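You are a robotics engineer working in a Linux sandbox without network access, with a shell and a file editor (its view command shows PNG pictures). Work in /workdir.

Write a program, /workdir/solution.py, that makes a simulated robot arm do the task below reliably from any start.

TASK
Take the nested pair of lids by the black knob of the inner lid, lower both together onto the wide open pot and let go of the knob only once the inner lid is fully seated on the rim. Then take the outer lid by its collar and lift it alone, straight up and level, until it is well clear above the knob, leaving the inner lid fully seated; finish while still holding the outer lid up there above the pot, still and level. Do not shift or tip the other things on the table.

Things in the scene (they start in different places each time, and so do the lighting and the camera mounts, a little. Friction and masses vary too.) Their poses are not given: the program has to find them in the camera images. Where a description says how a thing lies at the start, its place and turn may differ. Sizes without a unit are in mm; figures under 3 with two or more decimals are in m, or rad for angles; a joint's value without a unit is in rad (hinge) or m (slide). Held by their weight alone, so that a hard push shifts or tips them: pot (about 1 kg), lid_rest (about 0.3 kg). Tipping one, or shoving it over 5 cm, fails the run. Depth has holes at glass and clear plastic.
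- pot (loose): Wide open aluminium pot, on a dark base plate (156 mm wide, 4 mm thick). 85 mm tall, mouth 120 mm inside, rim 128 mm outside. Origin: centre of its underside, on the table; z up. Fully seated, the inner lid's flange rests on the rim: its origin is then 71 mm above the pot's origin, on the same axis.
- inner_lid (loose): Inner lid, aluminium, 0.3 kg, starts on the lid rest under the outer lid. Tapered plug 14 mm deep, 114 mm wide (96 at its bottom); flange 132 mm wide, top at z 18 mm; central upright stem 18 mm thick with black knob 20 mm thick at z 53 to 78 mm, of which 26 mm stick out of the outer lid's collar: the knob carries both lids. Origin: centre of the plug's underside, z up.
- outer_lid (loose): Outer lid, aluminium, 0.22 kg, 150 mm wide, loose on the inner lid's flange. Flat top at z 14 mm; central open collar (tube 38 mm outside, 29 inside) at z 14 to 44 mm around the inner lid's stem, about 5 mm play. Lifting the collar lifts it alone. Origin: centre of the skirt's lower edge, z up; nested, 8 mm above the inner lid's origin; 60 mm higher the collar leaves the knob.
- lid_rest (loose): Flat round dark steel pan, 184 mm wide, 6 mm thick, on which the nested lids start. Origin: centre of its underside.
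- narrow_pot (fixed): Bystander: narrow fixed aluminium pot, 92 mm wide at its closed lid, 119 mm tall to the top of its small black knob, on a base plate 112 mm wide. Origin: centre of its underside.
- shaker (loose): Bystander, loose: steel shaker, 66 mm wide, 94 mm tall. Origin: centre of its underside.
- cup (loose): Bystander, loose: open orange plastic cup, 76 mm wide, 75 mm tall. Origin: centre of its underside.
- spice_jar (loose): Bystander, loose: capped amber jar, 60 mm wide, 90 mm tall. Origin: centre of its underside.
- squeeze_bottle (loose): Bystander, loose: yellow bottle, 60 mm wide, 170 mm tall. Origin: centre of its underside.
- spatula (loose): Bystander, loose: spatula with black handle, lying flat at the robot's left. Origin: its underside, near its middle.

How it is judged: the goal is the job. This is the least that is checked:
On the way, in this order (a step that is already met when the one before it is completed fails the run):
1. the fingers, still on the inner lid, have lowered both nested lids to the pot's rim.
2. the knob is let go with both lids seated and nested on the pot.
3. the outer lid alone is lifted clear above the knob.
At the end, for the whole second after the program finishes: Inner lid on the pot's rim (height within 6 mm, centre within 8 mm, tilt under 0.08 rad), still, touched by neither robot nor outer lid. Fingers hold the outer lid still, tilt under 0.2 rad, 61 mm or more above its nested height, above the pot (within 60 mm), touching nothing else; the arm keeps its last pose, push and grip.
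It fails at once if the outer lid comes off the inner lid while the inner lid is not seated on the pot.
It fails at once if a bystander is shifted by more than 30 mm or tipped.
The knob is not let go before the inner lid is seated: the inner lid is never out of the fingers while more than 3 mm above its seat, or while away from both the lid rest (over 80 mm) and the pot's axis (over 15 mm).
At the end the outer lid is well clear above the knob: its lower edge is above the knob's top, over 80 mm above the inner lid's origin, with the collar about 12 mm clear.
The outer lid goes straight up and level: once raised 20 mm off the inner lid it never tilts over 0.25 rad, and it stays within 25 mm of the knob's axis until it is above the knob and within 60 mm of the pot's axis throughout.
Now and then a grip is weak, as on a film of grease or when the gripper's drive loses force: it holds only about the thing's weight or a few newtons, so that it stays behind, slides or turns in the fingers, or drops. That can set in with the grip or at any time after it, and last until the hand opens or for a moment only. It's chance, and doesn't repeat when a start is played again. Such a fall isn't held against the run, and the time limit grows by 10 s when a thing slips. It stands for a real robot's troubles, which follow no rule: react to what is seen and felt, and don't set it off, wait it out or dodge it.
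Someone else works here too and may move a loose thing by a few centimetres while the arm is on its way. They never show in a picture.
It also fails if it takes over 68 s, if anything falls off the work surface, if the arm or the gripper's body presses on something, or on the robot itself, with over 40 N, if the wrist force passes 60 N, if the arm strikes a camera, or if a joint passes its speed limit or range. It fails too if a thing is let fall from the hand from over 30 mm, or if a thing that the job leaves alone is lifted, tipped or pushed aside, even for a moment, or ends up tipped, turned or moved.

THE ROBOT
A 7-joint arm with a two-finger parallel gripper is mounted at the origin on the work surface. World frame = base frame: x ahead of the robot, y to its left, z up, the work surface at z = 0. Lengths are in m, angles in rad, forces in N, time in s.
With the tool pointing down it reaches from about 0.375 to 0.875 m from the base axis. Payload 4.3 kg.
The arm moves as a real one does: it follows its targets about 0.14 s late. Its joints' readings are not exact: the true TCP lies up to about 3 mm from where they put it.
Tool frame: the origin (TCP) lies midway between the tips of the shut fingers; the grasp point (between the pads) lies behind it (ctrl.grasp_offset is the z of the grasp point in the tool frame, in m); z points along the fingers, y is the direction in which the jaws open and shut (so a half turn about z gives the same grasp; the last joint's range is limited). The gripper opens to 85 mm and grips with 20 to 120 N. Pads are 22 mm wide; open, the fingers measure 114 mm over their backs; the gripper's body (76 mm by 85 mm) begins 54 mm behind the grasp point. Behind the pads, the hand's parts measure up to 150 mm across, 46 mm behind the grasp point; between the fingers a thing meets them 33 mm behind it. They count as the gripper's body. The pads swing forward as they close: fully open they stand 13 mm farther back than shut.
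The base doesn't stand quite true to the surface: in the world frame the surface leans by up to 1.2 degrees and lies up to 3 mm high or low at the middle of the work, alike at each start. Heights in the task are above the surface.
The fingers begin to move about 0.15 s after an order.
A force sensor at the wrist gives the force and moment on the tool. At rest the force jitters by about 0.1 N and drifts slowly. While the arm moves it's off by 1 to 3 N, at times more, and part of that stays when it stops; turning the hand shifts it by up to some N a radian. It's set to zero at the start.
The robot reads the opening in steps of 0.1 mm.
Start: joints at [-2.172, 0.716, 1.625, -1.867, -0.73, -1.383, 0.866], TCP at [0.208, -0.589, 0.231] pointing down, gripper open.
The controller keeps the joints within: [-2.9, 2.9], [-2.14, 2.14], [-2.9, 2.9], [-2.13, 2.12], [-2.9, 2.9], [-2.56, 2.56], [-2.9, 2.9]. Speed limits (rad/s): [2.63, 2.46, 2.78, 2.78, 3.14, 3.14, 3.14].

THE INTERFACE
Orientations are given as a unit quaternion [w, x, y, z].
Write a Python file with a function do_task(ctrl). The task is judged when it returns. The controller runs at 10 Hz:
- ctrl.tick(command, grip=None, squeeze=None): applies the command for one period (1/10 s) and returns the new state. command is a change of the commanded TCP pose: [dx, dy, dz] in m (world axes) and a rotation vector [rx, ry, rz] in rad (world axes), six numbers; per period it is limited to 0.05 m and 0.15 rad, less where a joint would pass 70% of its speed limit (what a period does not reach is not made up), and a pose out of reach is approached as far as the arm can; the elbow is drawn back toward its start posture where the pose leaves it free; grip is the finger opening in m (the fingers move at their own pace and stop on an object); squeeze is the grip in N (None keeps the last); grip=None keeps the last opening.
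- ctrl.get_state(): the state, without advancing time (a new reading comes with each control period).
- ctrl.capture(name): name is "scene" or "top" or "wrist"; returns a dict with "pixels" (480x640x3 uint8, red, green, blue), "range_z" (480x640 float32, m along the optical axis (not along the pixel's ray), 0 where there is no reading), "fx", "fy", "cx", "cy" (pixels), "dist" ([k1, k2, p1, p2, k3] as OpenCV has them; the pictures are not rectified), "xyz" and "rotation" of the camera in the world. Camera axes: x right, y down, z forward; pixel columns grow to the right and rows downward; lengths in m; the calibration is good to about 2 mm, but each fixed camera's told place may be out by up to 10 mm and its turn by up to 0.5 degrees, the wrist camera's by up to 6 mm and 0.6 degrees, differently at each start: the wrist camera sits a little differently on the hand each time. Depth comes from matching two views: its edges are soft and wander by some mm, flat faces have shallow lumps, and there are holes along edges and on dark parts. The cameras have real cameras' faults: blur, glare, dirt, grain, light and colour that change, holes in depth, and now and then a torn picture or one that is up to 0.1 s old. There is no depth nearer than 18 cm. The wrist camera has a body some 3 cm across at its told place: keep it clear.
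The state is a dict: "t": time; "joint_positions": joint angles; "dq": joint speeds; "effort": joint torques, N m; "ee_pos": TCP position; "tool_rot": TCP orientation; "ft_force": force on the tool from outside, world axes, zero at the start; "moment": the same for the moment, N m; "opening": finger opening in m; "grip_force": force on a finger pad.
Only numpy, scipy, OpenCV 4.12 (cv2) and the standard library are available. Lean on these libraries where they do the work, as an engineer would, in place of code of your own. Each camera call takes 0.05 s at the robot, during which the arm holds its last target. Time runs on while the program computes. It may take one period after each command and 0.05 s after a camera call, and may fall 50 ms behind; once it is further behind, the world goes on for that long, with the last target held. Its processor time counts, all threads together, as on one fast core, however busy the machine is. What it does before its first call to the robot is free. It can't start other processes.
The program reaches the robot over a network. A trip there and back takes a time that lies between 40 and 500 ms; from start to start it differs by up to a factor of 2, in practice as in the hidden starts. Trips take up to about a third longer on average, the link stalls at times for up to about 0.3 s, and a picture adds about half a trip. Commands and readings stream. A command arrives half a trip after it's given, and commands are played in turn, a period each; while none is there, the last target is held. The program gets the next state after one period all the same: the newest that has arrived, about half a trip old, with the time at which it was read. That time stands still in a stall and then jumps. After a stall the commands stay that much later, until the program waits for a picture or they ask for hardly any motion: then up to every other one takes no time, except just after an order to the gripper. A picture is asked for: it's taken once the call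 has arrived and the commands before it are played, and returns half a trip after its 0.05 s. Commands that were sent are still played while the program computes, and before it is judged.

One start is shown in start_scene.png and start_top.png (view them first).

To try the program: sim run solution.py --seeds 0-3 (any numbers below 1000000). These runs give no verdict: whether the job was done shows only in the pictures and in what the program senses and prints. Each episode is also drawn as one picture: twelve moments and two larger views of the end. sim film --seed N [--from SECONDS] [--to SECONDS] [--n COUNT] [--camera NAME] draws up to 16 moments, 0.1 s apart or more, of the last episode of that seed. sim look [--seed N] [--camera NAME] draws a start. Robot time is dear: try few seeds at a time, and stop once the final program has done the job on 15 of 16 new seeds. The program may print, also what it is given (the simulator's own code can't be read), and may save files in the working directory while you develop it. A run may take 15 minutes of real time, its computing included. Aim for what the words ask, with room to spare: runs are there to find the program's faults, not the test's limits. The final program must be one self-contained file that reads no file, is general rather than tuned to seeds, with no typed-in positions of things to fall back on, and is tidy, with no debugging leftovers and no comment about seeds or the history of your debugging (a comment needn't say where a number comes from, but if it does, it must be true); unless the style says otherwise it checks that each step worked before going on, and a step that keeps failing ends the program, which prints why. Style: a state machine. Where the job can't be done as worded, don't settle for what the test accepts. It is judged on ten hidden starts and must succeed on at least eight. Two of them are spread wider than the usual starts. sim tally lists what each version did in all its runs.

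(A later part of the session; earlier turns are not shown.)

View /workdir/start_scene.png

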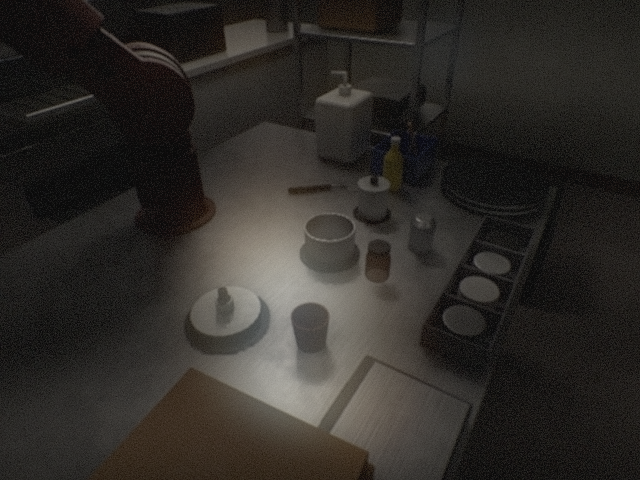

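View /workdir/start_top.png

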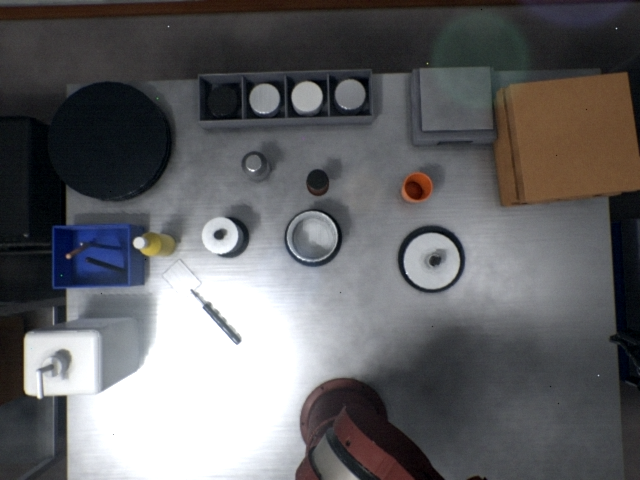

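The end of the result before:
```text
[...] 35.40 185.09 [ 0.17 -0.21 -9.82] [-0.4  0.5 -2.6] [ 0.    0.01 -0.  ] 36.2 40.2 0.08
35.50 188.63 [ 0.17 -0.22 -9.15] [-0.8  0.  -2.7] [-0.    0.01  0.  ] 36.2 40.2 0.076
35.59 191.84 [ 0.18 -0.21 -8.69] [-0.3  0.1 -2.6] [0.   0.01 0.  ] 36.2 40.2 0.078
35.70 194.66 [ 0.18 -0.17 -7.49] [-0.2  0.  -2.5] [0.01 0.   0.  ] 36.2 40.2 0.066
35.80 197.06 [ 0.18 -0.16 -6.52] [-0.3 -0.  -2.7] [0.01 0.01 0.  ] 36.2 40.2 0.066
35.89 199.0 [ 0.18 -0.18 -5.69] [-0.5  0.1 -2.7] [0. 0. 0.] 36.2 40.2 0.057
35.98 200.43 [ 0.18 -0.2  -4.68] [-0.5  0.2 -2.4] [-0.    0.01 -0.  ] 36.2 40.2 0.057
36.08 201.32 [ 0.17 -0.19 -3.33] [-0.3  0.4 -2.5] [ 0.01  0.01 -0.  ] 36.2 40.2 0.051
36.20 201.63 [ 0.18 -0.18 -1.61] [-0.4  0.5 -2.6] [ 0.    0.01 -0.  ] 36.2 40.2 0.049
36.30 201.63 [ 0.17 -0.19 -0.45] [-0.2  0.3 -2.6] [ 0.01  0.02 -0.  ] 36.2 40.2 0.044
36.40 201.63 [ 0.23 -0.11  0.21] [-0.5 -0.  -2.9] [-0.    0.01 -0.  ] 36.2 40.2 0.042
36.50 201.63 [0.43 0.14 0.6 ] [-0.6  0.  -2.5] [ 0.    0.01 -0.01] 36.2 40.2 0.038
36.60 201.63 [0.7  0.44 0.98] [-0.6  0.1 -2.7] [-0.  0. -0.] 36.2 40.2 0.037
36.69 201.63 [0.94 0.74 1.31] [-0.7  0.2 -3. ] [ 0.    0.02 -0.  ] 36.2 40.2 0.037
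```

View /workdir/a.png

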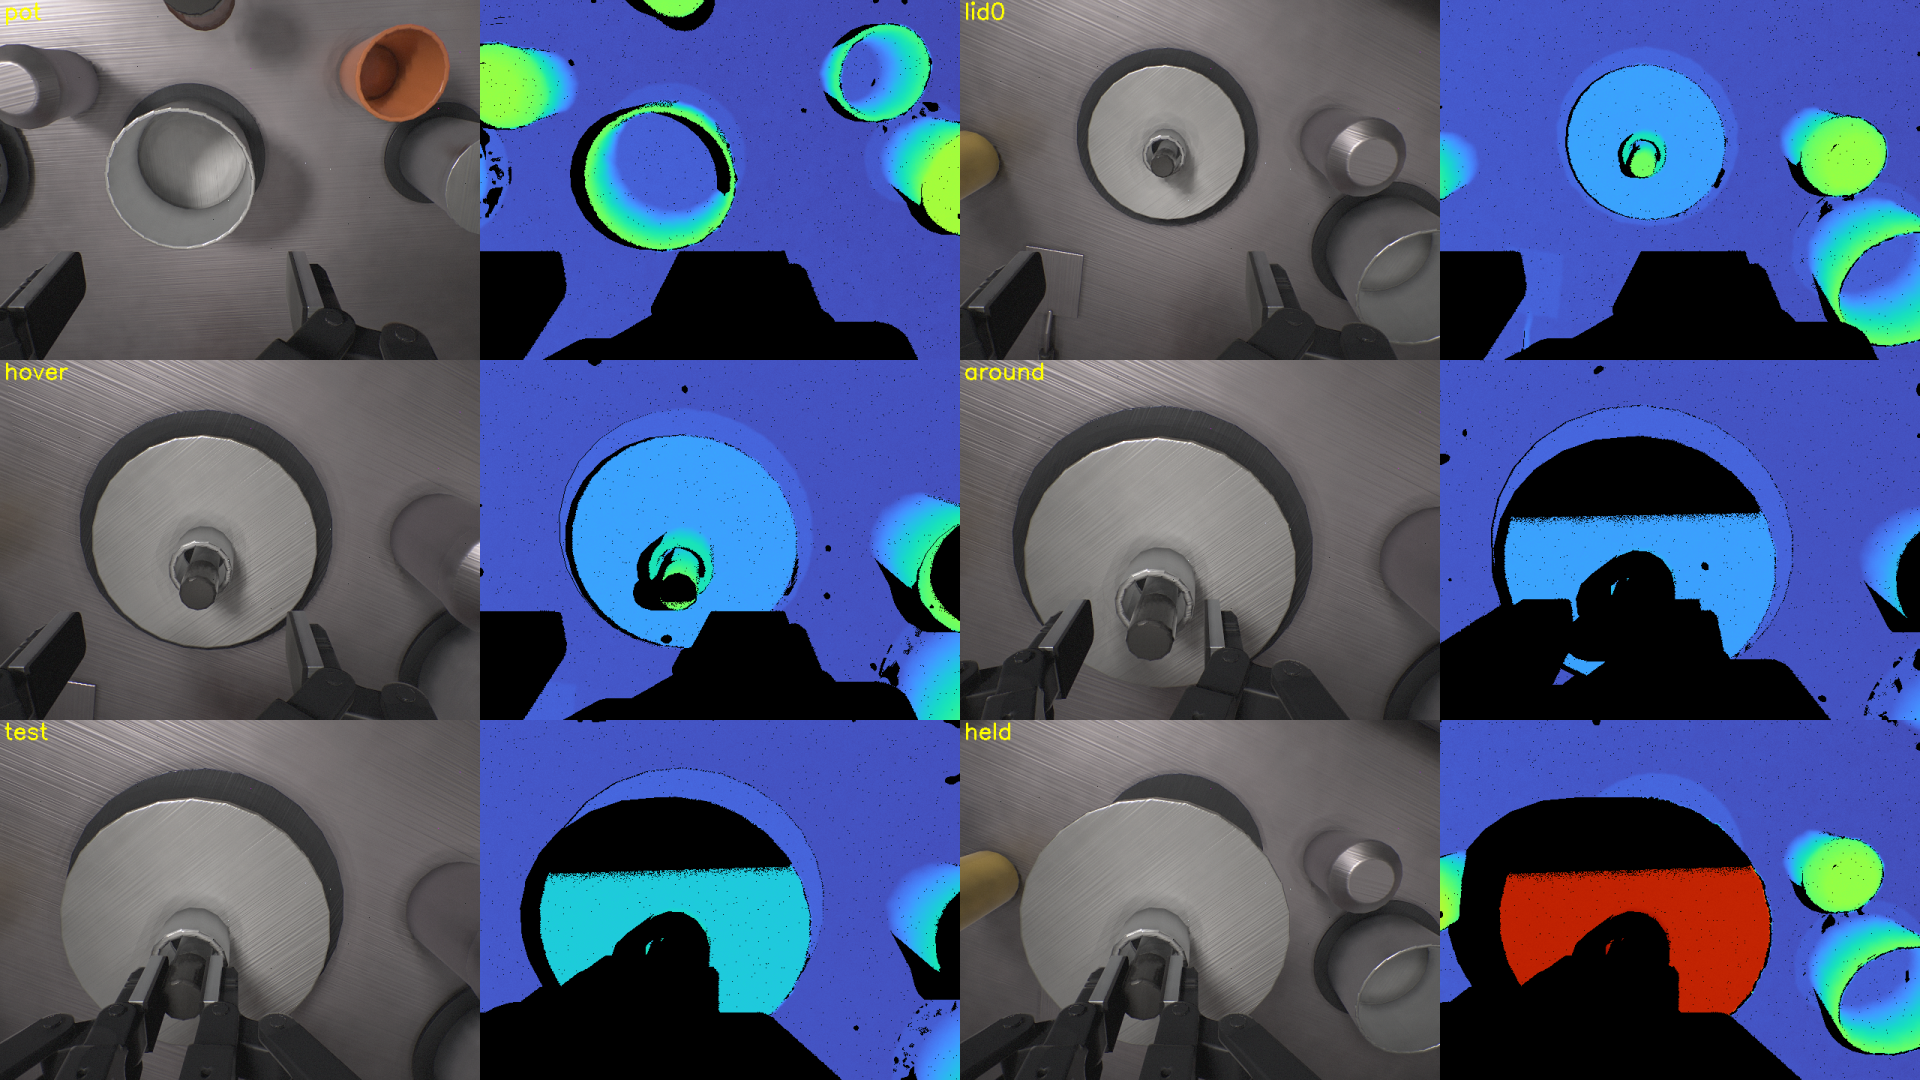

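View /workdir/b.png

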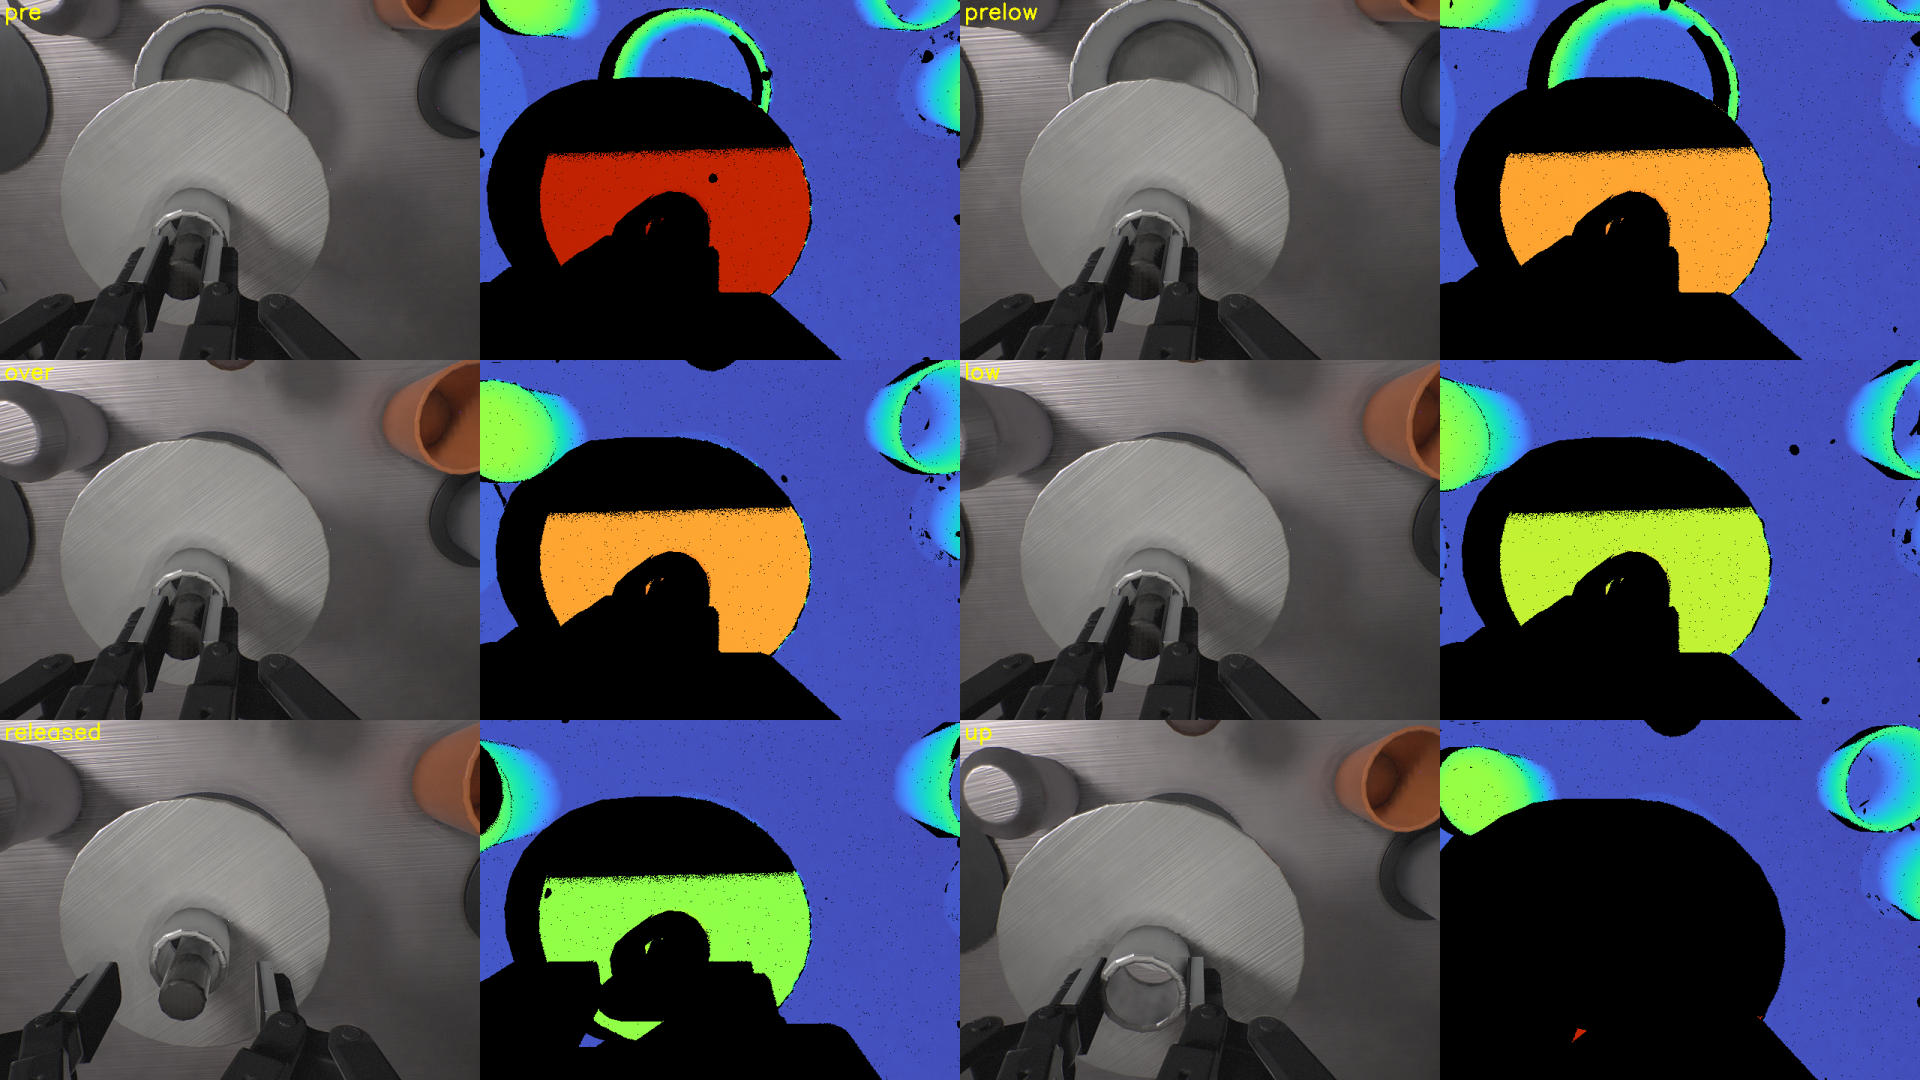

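```bash
cd /workdir; cat > solution.py <<'E'
"""Seat a nested pair of lids on the wide pot, then lift the outer lid off alone.

The top camera gives rough places and the wrist camera, calibrated against the
finger pads, gives exact ones. The arm is stiff and its link is slow, so contact
is only ever made at a creep, after the remaining gap was measured in a picture.
Lengths are in m, angles in rad, forces in N.
"""
from collections import Counter
from dataclasses import dataclass
from enum import Enum, auto

import cv2
import numpy as np
from scipy.ndimage import map_coordinates
from scipy.optimize import least_squares
from scipy.spatial.transform import Rotation

UP = np.array([0.0, 0.0, 1.0])
PERIOD = 0.1

# The things. Heights on the lids count from the outer lid's flat top.
LID_RADIUS = 0.075
SKIRT_DEPTH = 0.014
PLUG_BOTTOM = -0.022
PLUG_DEPTH = 0.014
COLLAR_WIDTH = 0.038
KNOB_WIDTH = 0.020
KNOB_TOP = 0.056
POT_HEIGHT = 0.085
POT_MOUTH_RADIUS = 0.060
SEATED_HEIGHT = 0.093           # the flat top above the table, lids seated on the pot

# The outline of the open finger pads in the tool frame.
PAD_HALF_WIDTH = 0.010
PAD_TIP_Z = -0.013

# The plan.
KNOB_GRASP = 0.036              # TCP above the flat top
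COLLAR_GRASP = 0.011
APPROACH_OPENING = 0.070
LOOK_HEIGHT = 0.22              # the empty hand clears every bystander here
POT_STANDOFF = 0.06             # from here the pot shows past the edge of the held lids
CARRY_CLEARANCE = 0.03
CHECK_LIFT = 0.012
OUTER_LIFT = 0.105
MAX_SLIDE = 0.002
SEAT_TOLERANCE = 0.002
TOUCH_FORCE = 4.0
TOUCH_SPEED = 0.0013
ENTRY_SPEED = 0.006
MAX_TRIES = 5


class State(Enum):
    CALIBRATE = auto()
    SURVEY = auto()
    FIND_LIDS = auto()
    GRASP_KNOB = auto()
    RAISE_LIDS = auto()
    FIND_POT = auto()
    SEAT_LIDS = auto()
    RELEASE_KNOB = auto()
    GRASP_COLLAR = auto()
    LIFT_OUTER = auto()
    CONFIRM_HOLD = auto()
    SET_DOWN = auto()
    BACK_OFF = auto()
    DONE = auto()


class Abort(Exception):
    """The job cannot be finished."""


class GripLost(Exception):
    """The held thing has left the fingers."""


@dataclass
class Pose:
    pos: np.ndarray
    rot: Rotation

    def to_world(self, local):
        return self.pos + self.rot.apply(local)

    def to_local(self, world):
        return self.rot.inv().apply(world - self.pos)


@dataclass
class Lid:
    """The centre and the normal of the outer lid's flat top."""
    centre: np.ndarray
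    normal: np.ndarray


def pose_from(pos, wxyz):
    return Pose(np.array(pos, float), Rotation.from_quat(np.roll(wxyz, -1)))


def unit(vector):
    return vector / np.linalg.norm(vector, axis=-1, keepdims=True)


def angle_between(a, b):
    return np.arccos(np.clip(a @ b, -1.0, 1.0))


def turn_onto(a, b):
    """The shortest rotation that takes direction a to direction b."""
    return Rotation.align_vectors([b], [a])[0]


def azimuth(pos):
    return np.arctan2(pos[1], pos[0])


def hand_down(pos):
    """Tool pointing down with its x, and so the camera, along the arc around the base."""
    return Rotation.from_euler("xz", [np.pi, azimuth(pos) + np.pi / 2])


def arc_path(start, goal, shares):
    """Points between start and goal on a path that swings around the base."""
    a, b = (np.array([np.hypot(p[0], p[1]), azimuth(p), p[2]]) for p in (start, goal))
    radius, angle, z = (a + np.outer(shares, b - a)).T
    return np.column_stack([radius * np.cos(angle), radius * np.sin(angle), z])


# ---------------------------------------------------------------- perception

def fit_plane(points, level, bands):
    """Coefficients of z = ax + by + c, from the points within ever narrower bands."""
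    basis = np.column_stack([points[:, :2], np.ones(len(points))])
    plane = np.array([0.0, 0.0, level])
    for band in bands:
        near = np.abs(basis @ plane - points[:, 2]) < band
        if near.sum() < 100:
            return None
        plane = np.linalg.lstsq(basis[near], points[near, 2], rcond=None)[0]
    return plane


def plane_z(plane, pos):
    return pos[..., :2] @ plane[:2] + plane[2]


def plane_normal(plane):
    return unit(np.array([-plane[0], -plane[1], 1.0]))


class View:
    """One picture, with its depth as world points and their heights above the table."""

    def __init__(self, shot, camera, tool=None):
        self.camera, self.tool = camera, tool
        self.matrix = np.array([[shot["fx"], 0, shot["cx"]], [0, shot["fy"], shot["cy"]], [0, 0, 1]])
        self.dist = np.asarray(shot["dist"], float)
        grey = cv2.cvtColor(shot["pixels"], cv2.COLOR_RGB2GRAY).astype(np.float32)
        self.grey = cv2.GaussianBlur(grey, (0, 0), 1.0)

        depth = shot["range_z"][::2, ::2]
        rows, cols = np.nonzero(depth > 0)
        self.points, self.table = np.empty((0, 3)), None
        if len(rows):
            pixels = 2.0 * np.column_stack([cols, rows])[:, None]
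            rays = cv2.undistortPoints(pixels, self.matrix, self.dist)[:, 0]
            rays = np.column_stack([rays, np.ones(len(rays))])
            self.points = camera.to_world(rays * depth[rows, cols, None])
        low = self.points[np.abs(self.points[:, 2]) < 0.02][::4]
        if len(low):
            bands = (0.008, 0.004, 0.002, 0.0015) if tool else (0.012, 0.006, 0.004)
            self.table = fit_plane(low, np.median(low[:, 2]), bands)

    def height(self, pos):
        return pos[..., 2] - plane_z(self.table, pos)

    def project(self, points):
        zero = np.zeros(3)
        return cv2.projectPoints(self.camera.to_local(points), zero, zero, self.matrix, self.dist)[0][:, 0]

    def brightness(self, pixels):
        return map_coordinates(self.grey, [pixels[..., 1], pixels[..., 0]], order=1, mode="nearest")


def fit_outline(view, points, tangents, outward, modes, ranges, dark_inside):
    """Fit an outline, given as world points, to the edges in a picture.

    Each mode is a way the points may move, and each range lists the amounts of it to search.
    Returns the amounts found and the share of the points that lie on an edge.
    """
    eps = 1e-4
    modes = np.array([np.broadcast_to(mode, points.shape) for mode in modes])
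    pixels = view.project(points)
    across = unit((view.project(points + eps * tangents) - pixels)[:, ::-1] * [1, -1])
    across *= np.sign(np.sum((view.project(points + eps * outward) - pixels) * across, axis=1))[:, None]
    slopes = np.array([(view.project(points + eps * mode) - pixels) / eps for mode in modes])

    def contrast(at, direction):
        outer, inner = view.brightness(at + 1.5 * direction), view.brightness(at - 1.5 * direction)
        step = outer - inner if dark_inside else np.abs(outer - inner)
        return step, step / (0.5 * (outer + inner) + 10.0)

    def moved(amounts):
        return view.project(points + np.tensordot(amounts, modes, 1))

    grid = np.stack(np.meshgrid(*ranges), axis=-1).reshape(-1, len(ranges))
    scores = contrast(pixels + np.tensordot(grid, slopes, 1), across)[1]
    amounts = grid[np.clip(scores, -0.25, 0.25).mean(axis=1).argmax()]

    each = np.arange(len(points))
    for reach in (4.0, 2.5):
        offsets = np.arange(-reach, reach + 0.01, 0.25)
        lines = moved(amounts)[:, None] + offsets[:, None] * across[:, None]
        step, relative = contrast(lines, across[:, None])
        best = step.argmax(axis=1)
        edges, clear = lines[each, best], relative[each, best] > 0.05
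        fit = least_squares(lambda a: np.sum((moved(a) - edges) * across, axis=1) * clear,
                            amounts, loss="soft_l1", f_scale=0.5, x_scale="jac", max_nfev=15)
        amounts = fit.x
    return amounts, np.mean(clear & (np.abs(fit.fun) < 1.5))


def span(half, step):
    return np.arange(-half, half + step / 2, step)


def find_pad_shift(view, opening):
    """How far the open pads appear from their true place, in the tool frame, or None."""
    w, z = PAD_HALF_WIDTH, PAD_TIP_Z
    edges = []
    for side in (-1, 1):
        y = side * opening / 2
        edges += [([w, y + side * 0.0015, z], [w, y + side * 0.0055, z], [0, 0, 1]),
                  ([0.8 * w, y, z], [-0.8 * w, y, z], [0, 0, 1]),
                  ([-w, y, z - 0.003], [-w, y, z - 0.022], [-1, 0, 0])]
    starts, ends, outward = np.array(edges).transpose(1, 0, 2)
    count, turn = 5, view.tool.rot.apply
    points = np.linspace(starts, ends, count, axis=1).reshape(-1, 3)
    shift, support = fit_outline(
        view, view.tool.to_world(points), turn(np.repeat(unit(ends - starts), count, axis=0)),
        turn(np.repeat(outward, count, axis=0)), turn(np.eye(3)),
        [span(0.009, 0.00075), span(0.009, 0.00075), span(0.009, 0.0015)], dark_inside=True)
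    return shift if support > 0.7 and np.abs(shift).max() < 0.010 else None


class HeightMap:
    """The heights above the table on a grid around a point, for matching round shapes."""
    CELL = 0.004

    def __init__(self, view, around, reach):
        size = int(2 * (reach + 0.1) / self.CELL)
        self.xy = around[:2] + (np.indices((size, size)).transpose(1, 2, 0) - (size - 1) / 2) * self.CELL
        self.allowed = np.linalg.norm(self.xy - around[:2], axis=-1) < reach
        cells = np.round((view.points[:, :2] - self.xy[0, 0]) / self.CELL).astype(int)
        inside = np.all((cells >= 0) & (cells < size), axis=1)
        heights = np.full((size, size), -1.0, np.float32)
        np.maximum.at(heights, tuple(cells[inside].T), view.height(view.points[inside]))
        self.heights = np.where(heights > -1, heights, cv2.dilate(heights, np.ones((3, 3), np.uint8)))

    def share(self, low, high, inner, outer):
        """For each cell, the share of a ring around it that lies between two heights."""
        radius = np.hypot(*np.mgrid[-23:24, -23:24]) * self.CELL
        ring = ((radius >= inner) & (radius <= outer)).astype(np.float32)
        between = ((self.heights > low) & (self.heights < high)).astype(np.float32)
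        return cv2.filter2D(between, -1, ring / ring.sum(), borderType=cv2.BORDER_CONSTANT)

    def best(self, score):
        cell = np.unravel_index(np.where(self.allowed, score, -np.inf).argmax(), score.shape)
        return score[cell], self.xy[cell]


def spot_lids(view, around, reach):
    """The rough centre of the lids' flat top, at whatever height they lie, or None."""
    grid = HeightMap(view, around, reach)
    found = []
    for level in np.arange(0.026, 0.14, 0.011):
        low, high = level - 0.011, level + 0.011
        score = (grid.share(low, high, 0.028, 0.070) - grid.share(low, high, 0.082, 0.092)
                 + 0.3 * grid.share(high, level + 0.08, 0.0, 0.018))
        found.append((*grid.best(score), level))
    score, xy, level = max(found, key=lambda match: match[0])
    return np.append(xy, plane_z(view.table, xy) + level) if score > 0.6 else None


def spot_pot(view, around, reach):
    """The rough centre of the pot's rim, which may be partly hidden, or None."""
    grid = HeightMap(view, around, reach)
    score, xy = grid.best(grid.share(0.04, 0.10, 0.057, 0.066)
                          - 1.5 * grid.share(0.04, 0.14, 0.0, 0.046)
                          - 0.7 * grid.share(0.04, 0.14, 0.076, 0.084))
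    return np.append(xy, plane_z(view.table, xy) + POT_HEIGHT) if score > 0.15 else None


def measure_pot(view, guess):
    """The centre of the pot's rim from its inner wall, or None if too little of that shows."""
    heights = view.height(view.points)
    wall = view.points[(heights > 0.045) & (heights < POT_HEIGHT - 0.004), :2]
    xy = guess[:2]
    for band in (0.008, 0.004):
        radial = wall - xy
        facing = np.sum(radial * (view.camera.pos[:2] - wall), axis=1) < 0
        seen = wall[facing & (np.abs(np.linalg.norm(radial, axis=1) - POT_MOUTH_RADIUS) < band)]
        if len(seen) < 60:
            return None
        xy = least_squares(lambda c: np.linalg.norm(seen - c, axis=1) - POT_MOUTH_RADIUS,
                           xy, loss="soft_l1", f_scale=0.0005).x
    sectors = np.histogram(azimuth((seen - xy).T), bins=24, range=(-np.pi, np.pi))[0]
    return np.append(xy, plane_z(view.table, xy) + POT_HEIGHT) if np.sum(sectors >= 3) >= 6 else None


def measure_lid_top(view, guess):
    """The flat top's height and normal at the guessed centre, from depth, or None."""
    offset = view.points - guess
    radius = np.hypot(offset[:, 0], offset[:, 1])
    top = view.points[(radius > 0.028) & (radius < 0.066) & (np.abs(offset[:, 2]) < 0.028)]
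    plane = fit_plane(top, np.median(top[:, 2]), (0.012, 0.005, 0.002)) if len(top) else None
    return None if plane is None else Lid(np.append(guess[:2], plane_z(plane, guess)), plane_normal(plane))


def circle_axes(view, normal, angles):
    """Axes in a circle's plane (x as the tool's), and its radial and tangent directions."""
    y = unit(np.cross(normal, view.tool.rot.apply([1, 0, 0])))
    x = np.cross(y, normal)
    radial = np.outer(np.cos(angles), x) + np.outer(np.sin(angles), y)
    return np.array([x, y]), radial, np.cross(normal, radial)


def lid_outline(view, lid):
    """The part of the outer lid's silhouette that the fingers never hide."""
    axes, radial, tangents = circle_axes(view, lid.normal, np.linspace(-2.0, 2.0, 60))
    points = lid.centre + LID_RADIUS * radial
    skirt_shows = np.sum(radial * (view.camera.pos - points), axis=1) > 0
    return axes, points - np.outer(skirt_shows, SKIRT_DEPTH * lid.normal), tangents, radial


def measure_lid(view, guess):
    """The outer lid near a guessed centre, from depth and its outline, or None."""
    lid = measure_lid_top(view, guess)
    if lid is None:
        return None
    axes, points, tangents, radial = lid_outline(view, lid)
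    shift, support = fit_outline(view, points, tangents, radial, axes,
                                 [span(0.010, 0.0007)] * 2, dark_inside=False)
    return Lid(lid.centre + shift @ axes, lid.normal) if support > 0.45 else None


def measure_knob(view, lid):
    """Where the knob's axis meets the flat top; the lid's centre if the knob can't be made out."""
    axes = circle_axes(view, lid.normal, [0.0])[0]
    top = lid.centre + KNOB_TOP * lid.normal
    far = azimuth(axes @ (top - view.camera.pos))
    _, radial, tangents = circle_axes(view, lid.normal, far + np.linspace(-1.6, 1.6, 24))
    shift, support = fit_outline(view, top + KNOB_WIDTH / 2 * radial, tangents, radial, axes,
                                 [span(0.006, 0.0004)] * 2, dark_inside=True)
    plausible = support > 0.6 and np.linalg.norm(shift) < 0.007
    return lid.centre + shift @ axes if plausible else lid.centre


def measure_hanging_lid(view, gripped):
    """The outer lid held by its collar, too near for depth, from its outline alone, or None.

    `gripped` is its centre in the tool frame as it was taken. It may since have slid or swung.
    """
    lid = Lid(view.tool.to_world(gripped), view.tool.rot.apply(-UP))
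    (x, y), points, tangents, radial = lid_outline(view, lid)
    swing = np.cross(y, points - lid.centre)
    amounts, support = fit_outline(
        view, points, tangents, radial, [x, y, -lid.normal, swing],
        [span(0.003, 0.001), span(0.001, 0.001), np.arange(-0.002, 0.018, 0.001), span(0.15, 0.03)],
        dark_inside=False)
    if support < 0.5:
        return None
    return Lid(lid.centre + amounts[:3] @ [x, y, -lid.normal], unit(lid.normal + amounts[3] * x))


# -------------------------------------------------------------------- motion

class Arm:
    """Keeps the commanded pose, and watches the grip in every period."""

    def __init__(self, ctrl):
        self.ctrl = ctrl
        self.state = ctrl.get_state()
        self.target = self.pose
        self.fresh = True
        self.held_width = None

    @property
    def pose(self):
        return pose_from(self.state["ee_pos"], self.state["tool_rot"])

    @property
    def force(self):
        return np.asarray(self.state["ft_force"])

    def step(self, target=None, **gripper):
        target = target or self.target
        turn = (target.rot * self.target.rot.inv()).as_rotvec()
        state = self.ctrl.tick(np.concatenate([target.pos - self.target.pos, turn]), **gripper)
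        self.fresh = state["t"] > self.state["t"]
        self.state, self.target = state, target
        if self.held_width and state["opening"] < self.held_width - 0.007:
            self.held_width = None
            raise GripLost

    def nudge(self, offset, **gripper):
        self.step(Pose(self.target.pos + offset, self.target.rot), **gripper)

    def wait(self, seconds):
        for _ in range(round(seconds / PERIOD)):
            self.step()

    def resting_force(self):
        readings = []
        for _ in range(2):
            self.step()
            readings.append(self.force)
        return np.mean(readings, axis=0)

    def glide(self, pos, rot, speed):
        """Send a smooth move. The hand turns with the swing, so the last joint takes the short way."""
        start = self.target
        swing = azimuth(pos) - azimuth(start.pos)
        rest = (Rotation.from_rotvec(-swing * UP) * rot * start.rot.inv()).as_rotvec()
        distance = np.linalg.norm(pos - start.pos)
        seconds = max(1.5 * distance / speed, 1.5 * np.linalg.norm(swing * UP + rest) / 1.3,
                      np.sqrt(6 * distance / (3 * speed)), 2 * PERIOD)
        clock = np.linspace(0, 1, int(np.ceil(seconds / PERIOD)) + 1)[1:]
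        shares = clock ** 2 * (3 - 2 * clock)
        for share, point in zip(shares, arc_path(start.pos, pos, shares)):
            turn = Rotation.from_rotvec(share * swing * UP) * Rotation.from_rotvec(share * rest)
            self.step(Pose(point, turn * start.rot))

    def settle(self):
        """Wait for the arm to stop, and tell whether it stopped on its target."""
        still = 0
        for count in range(25):
            before = self.pose
            self.step()
            if not self.fresh:
                continue
            now = self.pose
            still = still + 1 if np.linalg.norm(now.pos - before.pos) < 0.0007 else 0
            if (still and count >= 2 and np.linalg.norm(now.pos - self.target.pos) < 0.0018
                    and (now.rot * self.target.rot.inv()).magnitude() < 0.007):
                return True
            if still >= 4 and count >= 7:
                break
        return False

    def move(self, pos, rot=None, speed=0.1):
        """Move through free space, and make up for whatever the controller cut short."""
        rot = self.target.rot if rot is None else rot
        for _ in range(4):
            self.glide(pos, rot, speed)
            if self.settle():
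                return
            self.target, speed = self.pose, min(speed, 0.06)
        if np.linalg.norm(self.pose.pos - pos) > 0.004:
            raise Abort(f"the arm cannot reach {np.round(pos, 3)}")

    def rise_to(self, z, speed=0.15):
        self.move(np.append(self.target.pos[:2], z), speed=speed)

    def creep_down(self, distance, speed, free_force):
        """Descend until the force says contact. Holds still while the readings stall."""
        steps = max(1, round(distance / (speed * PERIOD)))
        remaining = steps
        for _ in range(steps + 30):
            if remaining == 0 or self.force[2] - free_force[2] > TOUCH_FORCE:
                break
            remaining -= self.fresh
            self.nudge(-UP * distance / steps * self.fresh)
        self.wait(0.2)

    def set_opening(self, opening):
        self.held_width = None
        self.step(grip=opening)
        for _ in range(20):
            if abs(self.state["opening"] - opening) < 0.003:
                return
            self.step()
        raise Abort("the fingers do not reach their opening")

    def grasp(self, width, squeeze):
        """Close on a thing of known width and tell whether it is between the pads.

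        The pads swing forward as they squeeze, so the hand gives way upward meanwhile.
        They stop 12 mm short of the width, so that a lost collar never turns into a held knob.
        """
        self.set_opening(width + 0.008)
        self.step(grip=width - 0.012, squeeze=squeeze)
        for _ in range(3):
            self.nudge(0.0003 * UP)
        for _ in range(12):
            before = self.state["opening"]
            self.step()
            if self.fresh and before < width + 0.003 and abs(self.state["opening"] - before) < 0.0003:
                break
        if -0.005 < self.state["opening"] - width < 0.003:
            self.held_width = width
        return self.held_width is not None


# ------------------------------------------------------------- state machine

class Job:
    """Each state is the method of the same name. It checks its work and returns the next state."""

    def __init__(self, ctrl):
        self.ctrl = ctrl
        self.arm = Arm(ctrl)
        self.home = self.arm.pose
        self.mount = None           # the wrist camera in the tool frame, as told
        self.pad_shift = np.zeros(3)
        self.overview = None        # the top camera's view, for the obstacles
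        self.lid = None             # the outer lid as last seen at rest
        self.pot = None             # the centre of the pot's rim
        self.gripped = None         # the outer lid's centre in the tool frame, as it was taken
        self.seated = False
        self.problem = ""

    def run(self):
        state, tries = State.CALIBRATE, Counter()
        while state is not State.DONE:
            tries[state] += 1
            if tries[state] > MAX_TRIES:
                raise Abort(f"{state.name} was tried {MAX_TRIES} times; last problem: {self.problem}")
            print(f"{self.arm.state['t']:5.1f} s  {state.name}")
            try:
                state = getattr(self, state.name.lower())()
            except GripLost:
                self.lid = Lid(self.arm.pose.pos, UP)
                state = self.retry(State.BACK_OFF, "the lid slipped out of the fingers")

    def retry(self, state, problem):
        print(f"         {problem}")
        self.problem = problem
        return state

    def look(self, name="wrist"):
        for _ in range(3):
            shot = self.ctrl.capture(name)
            camera, tool = pose_from(shot["xyz"], shot["rotation"]), None
            if name == "wrist":
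                if self.mount is None:
                    self.mount = Pose(self.home.to_local(camera.pos), self.home.rot.inv() * camera.rot)
                rot = camera.rot * self.mount.rot.inv()
                tool = Pose(camera.pos - rot.apply(self.mount.pos), rot)
                camera = Pose(camera.pos - rot.apply(self.pad_shift), camera.rot)
            view = View(shot, camera, tool)
            if view.table is not None:
                return view
        raise Abort(f"the {name} camera does not see the table")

    def look_for(self, measure, name="wrist"):
        """A view and what `measure` makes of it, with a second picture if the first fails."""
        for _ in range(2):
            view = self.look(name)
            found = measure(view)
            if found is not None:
                break
        return view, found

    def look_at_held_lid(self):
        """A view, the lid in the hand, and how far it has slid since it was taken."""
        if self.seated:
            view, lid = self.look_for(lambda v: measure_hanging_lid(v, self.gripped))
        else:
            view, lid = self.look_for(lambda v: measure_lid_top(v, v.tool.to_world(self.gripped)))
        if lid is None:
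            self.arm.wait(0.3)
            return view, Lid(view.tool.to_world(self.gripped), view.tool.rot.apply(-UP)), 0.0
        return view, lid, view.tool.to_local(lid.centre)[2] - self.gripped[2]

    def carry_height(self, goal):
        """The TCP height at which the held lids clear all that stands along the way."""
        points = self.overview.points
        points = points[self.overview.height(points) > POT_HEIGHT]
        path = arc_path(self.arm.target.pos, goal, np.linspace(0, 1, 15))
        path = np.vstack([path, arc_path(goal, self.pot, [0.5, 1.0])])
        apart = np.linalg.norm(points[:, None, :2] - path[:, :2], axis=-1).min(axis=1)
        heights = self.overview.height(points[apart < LID_RADIUS + 0.04])
        tallest = heights[heights < LOOK_HEIGHT].max(initial=POT_HEIGHT + 0.01)
        return tallest + CARRY_CLEARANCE + KNOB_GRASP - PLUG_BOTTOM

    def pot_viewpoint(self, standoff):
        rot = hand_down(self.pot)
        pos = self.pot - rot.apply([standoff, 0, 0])
        pos[2] = self.carry_height(pos)
        return pos, rot

    def calibrate(self):
        _, shift = self.look_for(lambda v: find_pad_shift(v, self.arm.state["opening"]))
        if shift is None:
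            self.arm.move(self.arm.target.pos + [0.02, 0.04, 0.0])
            return self.retry(State.CALIBRATE, "the finger pads do not stand out against the table")
        self.pad_shift = shift
        return State.SURVEY

    def survey(self):
        middle_of_reach, reach = np.array([0.55, 0.0]), 0.5
        view = self.look("top")
        lids, pot = spot_lids(view, middle_of_reach, reach), spot_pot(view, middle_of_reach, reach)
        if pot is not None:
            self.pot = pot
        if lids is None or self.pot is None:
            return self.retry(State.SURVEY, "the top camera does not show both the lids and the pot")
        self.overview, self.lid = view, Lid(lids, UP)
        return State.FIND_LIDS

    def find_lids(self):
        guess = self.lid.centre
        for _ in range(3):
            self.arm.move(np.append(guess[:2], LOOK_HEIGHT), hand_down(guess), speed=0.35)
            view, spotted = self.look_for(lambda v: spot_lids(v, guess, 0.2))
            if spotted is None:
                break
            lid = measure_lid(view, spotted)
            if lid is not None and np.linalg.norm((lid.centre - guess)[:2]) < 0.06:
                if angle_between(lid.normal, UP) > 0.45:
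                    raise Abort("the lids lie too steeply to be taken")
                self.lid = lid
                return State.GRASP_COLLAR if self.seated else State.GRASP_KNOB
            guess = spotted
        self.arm.move(self.home.pos, self.home.rot, speed=0.4)
        return self.retry(State.SURVEY, "the wrist camera does not find the lids")

    def reach_around_knob(self):
        """Bring the open fingers down beside the knob. Returns the view, the lid and the knob there."""
        normal = self.lid.normal if angle_between(self.lid.normal, UP) > 0.035 else UP
        rot = turn_onto(UP, normal) * hand_down(self.lid.centre)
        pos = self.lid.centre + KNOB_GRASP * normal
        if np.linalg.norm(pos - self.arm.target.pos) > 0.01:
            self.arm.step(grip=APPROACH_OPENING)
            self.arm.move(pos + 0.035 * normal, rot, speed=0.16)
            self.arm.move(pos, rot, speed=0.08)
        view, lid = self.look_for(lambda v: measure_lid(v, self.lid.centre))
        if lid is None or np.linalg.norm(lid.centre - self.lid.centre) > 0.01:
            return view, None, None
        self.lid = lid = Lid(lid.centre, self.lid.normal)
        return view, lid, measure_knob(view, lid)

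    def grasp_knob(self):
        _, lid, knob = self.reach_around_knob()
        if lid is None:
            return self.retry(State.BACK_OFF, "the lids are no longer where they were seen")
        self.arm.move(knob - self.arm.target.rot.apply(KNOB_GRASP * UP), speed=0.04)
        if not self.arm.grasp(KNOB_WIDTH, squeeze=40):
            return self.retry(State.BACK_OFF, "the fingers missed the knob")
        self.gripped = np.array([0.0, 0.0, self.arm.pose.to_local(lid.centre)[2]])
        return State.RAISE_LIDS

    def raise_lids(self):
        start = self.arm.target.pos[2]
        carry = max(self.pot_viewpoint(POT_STANDOFF)[0][2], start + 0.04)
        for z, speed in ((start + CHECK_LIFT, 0.04), (carry, 0.15)):
            self.arm.rise_to(z, speed)
            slide = self.look_at_held_lid()[2]
            if slide > MAX_SLIDE:
                return self.retry(State.SET_DOWN, f"the knob slid {slide * 1000:.0f} mm in the fingers")
        return State.FIND_POT

    def find_pot(self):
        standoff = POT_STANDOFF
        for _ in range(4):
            pos, rot = self.pot_viewpoint(standoff)
            if pos[2] > self.arm.target.pos[2] + 0.005:
                self.arm.rise_to(pos[2])
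            pos[2] = self.arm.target.pos[2]
            self.arm.move(pos, rot, speed=0.25)
            view, spotted = self.look_for(lambda v: spot_pot(v, self.pot, 0.09))
            if spotted is None:
                standoff += 0.035
                continue
            pot = measure_pot(view, spotted)
            self.pot, standoff = spotted if pot is None else pot, POT_STANDOFF
            if pot is not None and np.linalg.norm(view.tool.to_local(pot)[:2] - [standoff, 0]) < 0.02:
                return State.SEAT_LIDS
        return self.retry(State.FIND_POT, "the wrist camera does not find the pot")

    def seat_lids(self):
        """Lower in stages, creeping where the plug could land on the rim and where the flange does."""
        arm = self.arm
        aim = self.pot[:2].copy()
        arm.move(np.append(aim, arm.target.pos[2]), speed=0.15)
        free_force = None
        for _ in range(12):
            view, lid, _ = self.look_at_held_lid()
            gap = view.height(lid.centre) - SEATED_HEIGHT
            tilt = angle_between(lid.normal, plane_normal(view.table))
            force = arm.resting_force()
            if free_force is None:
                free_force = force
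            push = force - free_force

            if push[2] > TOUCH_FORCE:
                if abs(gap) < SEAT_TOLERANCE and tilt < 0.05:
                    self.lid = lid
                    return State.RELEASE_KNOB
                if gap > PLUG_DEPTH - 0.003 or np.linalg.norm(push[:2]) < 2.0:
                    break
                sidestep = np.append(0.0015 * unit(push[:2]), 0.0005)
                aim += sidestep[:2]
                arm.nudge(sidestep)
                arm.wait(0.3)
            elif gap > PLUG_DEPTH + 0.005:
                level = turn_onto(lid.normal, UP) if tilt > 0.04 else Rotation.identity()
                rot = level * view.tool.rot if tilt > 0.04 else arm.target.rot
                hang = rot.apply(view.tool.to_local(lid.centre))[2]
                z = lid.centre[2] - gap + PLUG_DEPTH + 0.003 - hang
                arm.move(np.append(aim, z), rot, speed=0.08)
                free_force = None
            elif gap > PLUG_DEPTH - 0.001:
                arm.nudge(np.append(aim - view.tool.pos[:2], 0.0))
                arm.creep_down(gap - PLUG_DEPTH + 0.002, 1.3 * TOUCH_SPEED, free_force)
            elif gap > 0.004:
                arm.creep_down(gap - 0.0025, ENTRY_SPEED, free_force)
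            elif gap > -0.004:
                arm.creep_down(gap + 0.004, TOUCH_SPEED, free_force)
            else:
                break
        arm.rise_to(self.pot_viewpoint(POT_STANDOFF)[0][2], speed=0.08)
        return self.retry(State.FIND_POT, f"the lids stopped {gap * 1000:.0f} mm above their seat")

    def release_knob(self):
        self.arm.set_opening(APPROACH_OPENING)
        self.seated = True
        return State.GRASP_COLLAR

    def grasp_collar(self):
        view, lid, knob = self.reach_around_knob()
        if lid is None:
            return self.retry(State.BACK_OFF, "the lids are no longer where they were seen")
        if (abs(view.height(lid.centre) - SEATED_HEIGHT) > 0.003
                or angle_between(lid.normal, plane_normal(view.table)) > 0.06):
            self.seated = False
            return self.retry(State.GRASP_KNOB, "the lids do not lie seated on the pot")
        # Closing centres the collar on the knob along the jaws; across them the hand has to.
        x = self.arm.target.rot.apply([1, 0, 0])
        off_centre = x * ((lid.centre - knob) @ x)
        self.arm.move(knob + off_centre + COLLAR_GRASP * UP, speed=0.06)
        if not self.arm.grasp(COLLAR_WIDTH, squeeze=30):
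            return self.retry(State.BACK_OFF, "the fingers missed the collar")
        self.gripped = np.array([0.0, 0.0, self.arm.pose.to_local(lid.centre)[2]])
        self.arm.glide(self.arm.target.pos - off_centre, self.arm.target.rot, speed=0.02)
        self.lid = Lid(knob, lid.normal)
        return State.LIFT_OUTER

    def lift_outer(self):
        start = self.arm.target.pos[2]
        self.arm.rise_to(start + CHECK_LIFT, speed=0.03)
        slide = self.look_at_held_lid()[2]
        if slide > MAX_SLIDE + 0.001:
            return self.retry(State.SET_DOWN, f"the collar slid {slide * 1000:.0f} mm in the fingers")
        self.arm.rise_to(start + OUTER_LIFT, speed=0.07)
        return State.CONFIRM_HOLD

    def confirm_hold(self):
        before = self.look_at_held_lid()[2]
        self.arm.wait(0.6)
        _, lid, slide = self.look_at_held_lid()
        self.arm.wait(0.2)
        if slide - before > 0.001 or slide > 0.009 or angle_between(lid.normal, UP) > 0.12:
            return self.retry(State.SET_DOWN, "the outer lid does not hang still and level")
        return State.DONE

    def set_down(self):
        """Put the held lid back where it was taken from, to take it afresh."""
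        for _ in range(3):
            view, lid, _ = self.look_at_held_lid()
            gap = lid.centre[2] - self.lid.centre[2]
            if gap < 0.008:
                break
            offset = self.lid.centre + max(0.004, 0.2 * gap) * UP - lid.centre
            self.arm.move(view.tool.pos + offset, speed=0.1)
        if gap > 0.001:
            self.arm.creep_down(gap + 0.001, 1.5 * TOUCH_SPEED, self.arm.resting_force())
        return State.BACK_OFF

    def back_off(self):
        """Open, and go up to where the lids can be looked for again."""
        self.arm.set_opening(APPROACH_OPENING)
        self.arm.rise_to(max(LOOK_HEIGHT, self.arm.target.pos[2]), speed=0.2)
        return State.FIND_LIDS


def do_task(ctrl):
    try:
        Job(ctrl).run()
        print("Done: the inner lid is seated and the outer lid is held above it.")
    except Abort as reason:
        print(f"Giving up: {reason}.")
E
cat > off.py <<'E'
import pickle,glob,time,numpy as np
from solution import *
np.set_printoptions(precision=2,suppress=True)
for f in sorted(glob.glob('rec_*'))[:2]:
    pics,log=pickle.load(open(f,'rb'))
    class C:
        def get_state(s): return pics[1][2]
        def capture(s,n): return s.c
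    c=C(); j=Job(c); lid=pot=None
    for tag,shot,st,p in pics:
        c.c=shot; t=time.process_time()
        if tag=='scene': continue
        v=j.look('top' if tag=='top' else 'wrist'); o=''
        if tag=='top': g=spot_lids(v,np.array([.55,0]),.5); pot=spot_pot(v,np.array([.55,0]),.5); o=(g*1e3,pot*1e3)
        if tag=='start': j.pad_shift=find_pad_shift(v,st['opening']); o=j.pad_shift*1e3
        if tag in('pot','pre','prelow'): q=spot_pot(v,pot,.09); m=measure_pot(v,q); o=(q*1e3,m*1e3)
        if tag=='lid0': g=spot_lids(v,g,.2); print(g*1e3)
        if tag=='released': g=v.tool.to_world([0,0,.035])
        if tag in('lid0','hover','around','released'): lid=measure_lid(v,g); o=(lid.centre*1e3,lid.normal*100,v.height(lid.centre)*1e3,(measure_knob(v,lid)-lid.centre)*1e3,v.tool.pos*1e3)
        if tag in('grip','test','held','pre','prelow','over','low','seated'): l=measure_lid_top(v,v.tool.to_world([0,0,.035])); print('   inhand',v.tool.to_local(l.centre)*1e3,l.normal*100,v.height(l.centre)*1e3,v.tool.pos*1e3)
        if tag in('cgrip','up'): l=measure_hanging_lid(v,np.array([0,0,.011])); o=(v.tool.to_local(l.centre)*1e3,l.normal*100, v.tool.to_local(lid.centre)*1e3)
        print(tag,'%.0fms'%((time.process_time()-t)*1e3),v.table*1e3,o)
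E
OMP_NUM_THREADS=1 OPENBLAS_NUM_THREADS=1 python3 off.py
```

```text
top 1130ms [-4.94  0.04  6.2 ] (array([584.  , 254.  ,  29.32]), array([584.  , -38.  ,  88.31]))
start 253ms [-2.7   5.74  4.14] [ 0.83  0.35 -3.99]
pot 31ms [-4.56  6.43 -0.1 ] (array([568.  ,  -6.  ,  82.27]), array([568.48,  -6.1 ,  82.27]))
[582.  264.   35.7]
lid0 239ms [-5.52  6.27  0.25] (array([582.09, 261.06,  26.74]), array([  0.62,  -0.75, 100.  ]), np.float64(28.06583149783188), array([ 0.34, -1.41, -0.01]), array([580.71, 251.41, 209.63]))
hover 45ms [-5.2   6.29  0.03] (array([582.13, 260.71,  26.67]), array([  0.53,  -0.68, 100.  ]), np.float64(28.02535031439997), array([ 1.19, -1.1 , -0.01]), array([582.05, 260.24, 103.58]))
around 39ms [-5.14  6.63 -0.11] (array([582.15, 260.64,  26.67]), array([  0.63,  -0.68, 100.  ]), np.float64(28.041414829558004), array([ 1.55, -1.12, -0.02]), array([581.07, 261.38,  62.03]))
   inhand [-0.  -0.  36.1] [  0.57  -0.7  100.  ] 28.030507831076857 [582.01 260.92  62.77]
grip 15ms [-4.85  6.66 -0.28] 
   inhand [-0.  -0.  36.2] [  0.56  -0.79 100.  ] 44.346907661761115 [581.73 261.18  79.18]
test 15ms [-5.17  6.43 -0.03] 
   inhand [-0.   0.  36.2] [ 0.76 -0.79 99.99] 195.43727470202813 [581.19 260.88 230.3 ]
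held 13ms [-5.31  6.46  0.06] 
   inhand [ 0.    0.   36.15] [ 0.43 -1.33 99.99] 196.01215335876307 [510.14  -3.06 229.82]
pre 34ms [-4.37  7.49 -0.09] (array([572.  ,  -6.  ,  82.36]), array([566.88,  -6.  ,  82.38]))
   inhand [-0.   -0.   36.15] [  0.4   -0.75 100.  ] 146.58455891003567 [508.52  -3.63 180.61]
prelow 34ms [-3.64  7.7  -0.24] (array([568.  ,  -6.  ,  82.64]), array([567.19,  -6.06,  82.64]))
   inhand [-0.   -0.   36.17] [  0.23  -0.82 100.  ] 146.5862432782383 [569.85  -7.21 180.42]
over 14ms [-3.62  7.51 -0.23] 
   inhand [-0.    0.   36.17] [ 0.35 -0.97 99.99] 109.83731970345228 [569.51  -6.45 143.68]
low 14ms [-3.61  7.4  -0.22] 
   inhand [-0.   -0.   36.05] [  0.49  -0.78 100.  ] 93.04324042326813 [569.76  -7.1  126.75]
seated 14ms [-3.63  7.43 -0.22] 
released 38ms [-3.65  7.39 -0.2 ] (array([570.01,  -5.38,  90.71]), array([  0.37,  -0.78, 100.  ]), np.float64(93.0322673311043), array([ 0.87, -1.66, -0.02]), array([569.31,  -7.11, 126.04]))
collar 10ms [-3.76  7.76 -0.12] 
cgrip 106ms [-3.57  7.6  -0.25] (array([ 0.94, -0.88, 13.95]), array([ 1.09, -0.03, 99.99]), array([ 0.29, -1.63, 11.25]))
up 95ms [-3.96  7.83  0.  ] (array([ 0.5 , -0.99, 14.12]), array([-1.14, -0.16, 99.99]), array([ -1.57,  -0.48, 112.85]))
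top 870ms [0.   6.69 2.31] (array([ 460.  , -126.  ,   27.47]), array([ 612.  , -274.  ,   85.48]))
start 65ms [-10.71  -0.41  -2.55] [-4.01  0.9  -0.5 ]
pot 42ms [-4.71 -3.28 -3.07] (array([ 600.  , -270.  ,   79.99]), array([ 603.67, -272.79,   79.99]))
[ 450.   -128.     33.27]
lid0 238ms [-3.21 -2.83 -2.65] (array([ 448.04, -126.77,   24.46]), array([  0.43,   0.2 , 100.  ]), np.float64(28.17955070486681), array([ 2.8 , -0.65, -0.01]), array([ 467.77, -134.94,  203.68]))
hover 44ms [-2.08 -2.16 -2.47] (array([ 448.24, -126.09,   25.02]), array([  0.24,   0.23, 100.  ]), np.float64(28.146011789363282), array([ 3.14, -0.65, -0.01]), array([ 454.35, -133.04,   94.68]))
around 40ms [-2.21 -1.84 -2.21] (array([ 448.88, -126.39,   25.14]), array([  0.28,   0.14, 100.  ]), np.float64(28.11900326918967), array([ 2.79, -0.16, -0.01]), array([ 454.01, -132.12,   53.05]))
```

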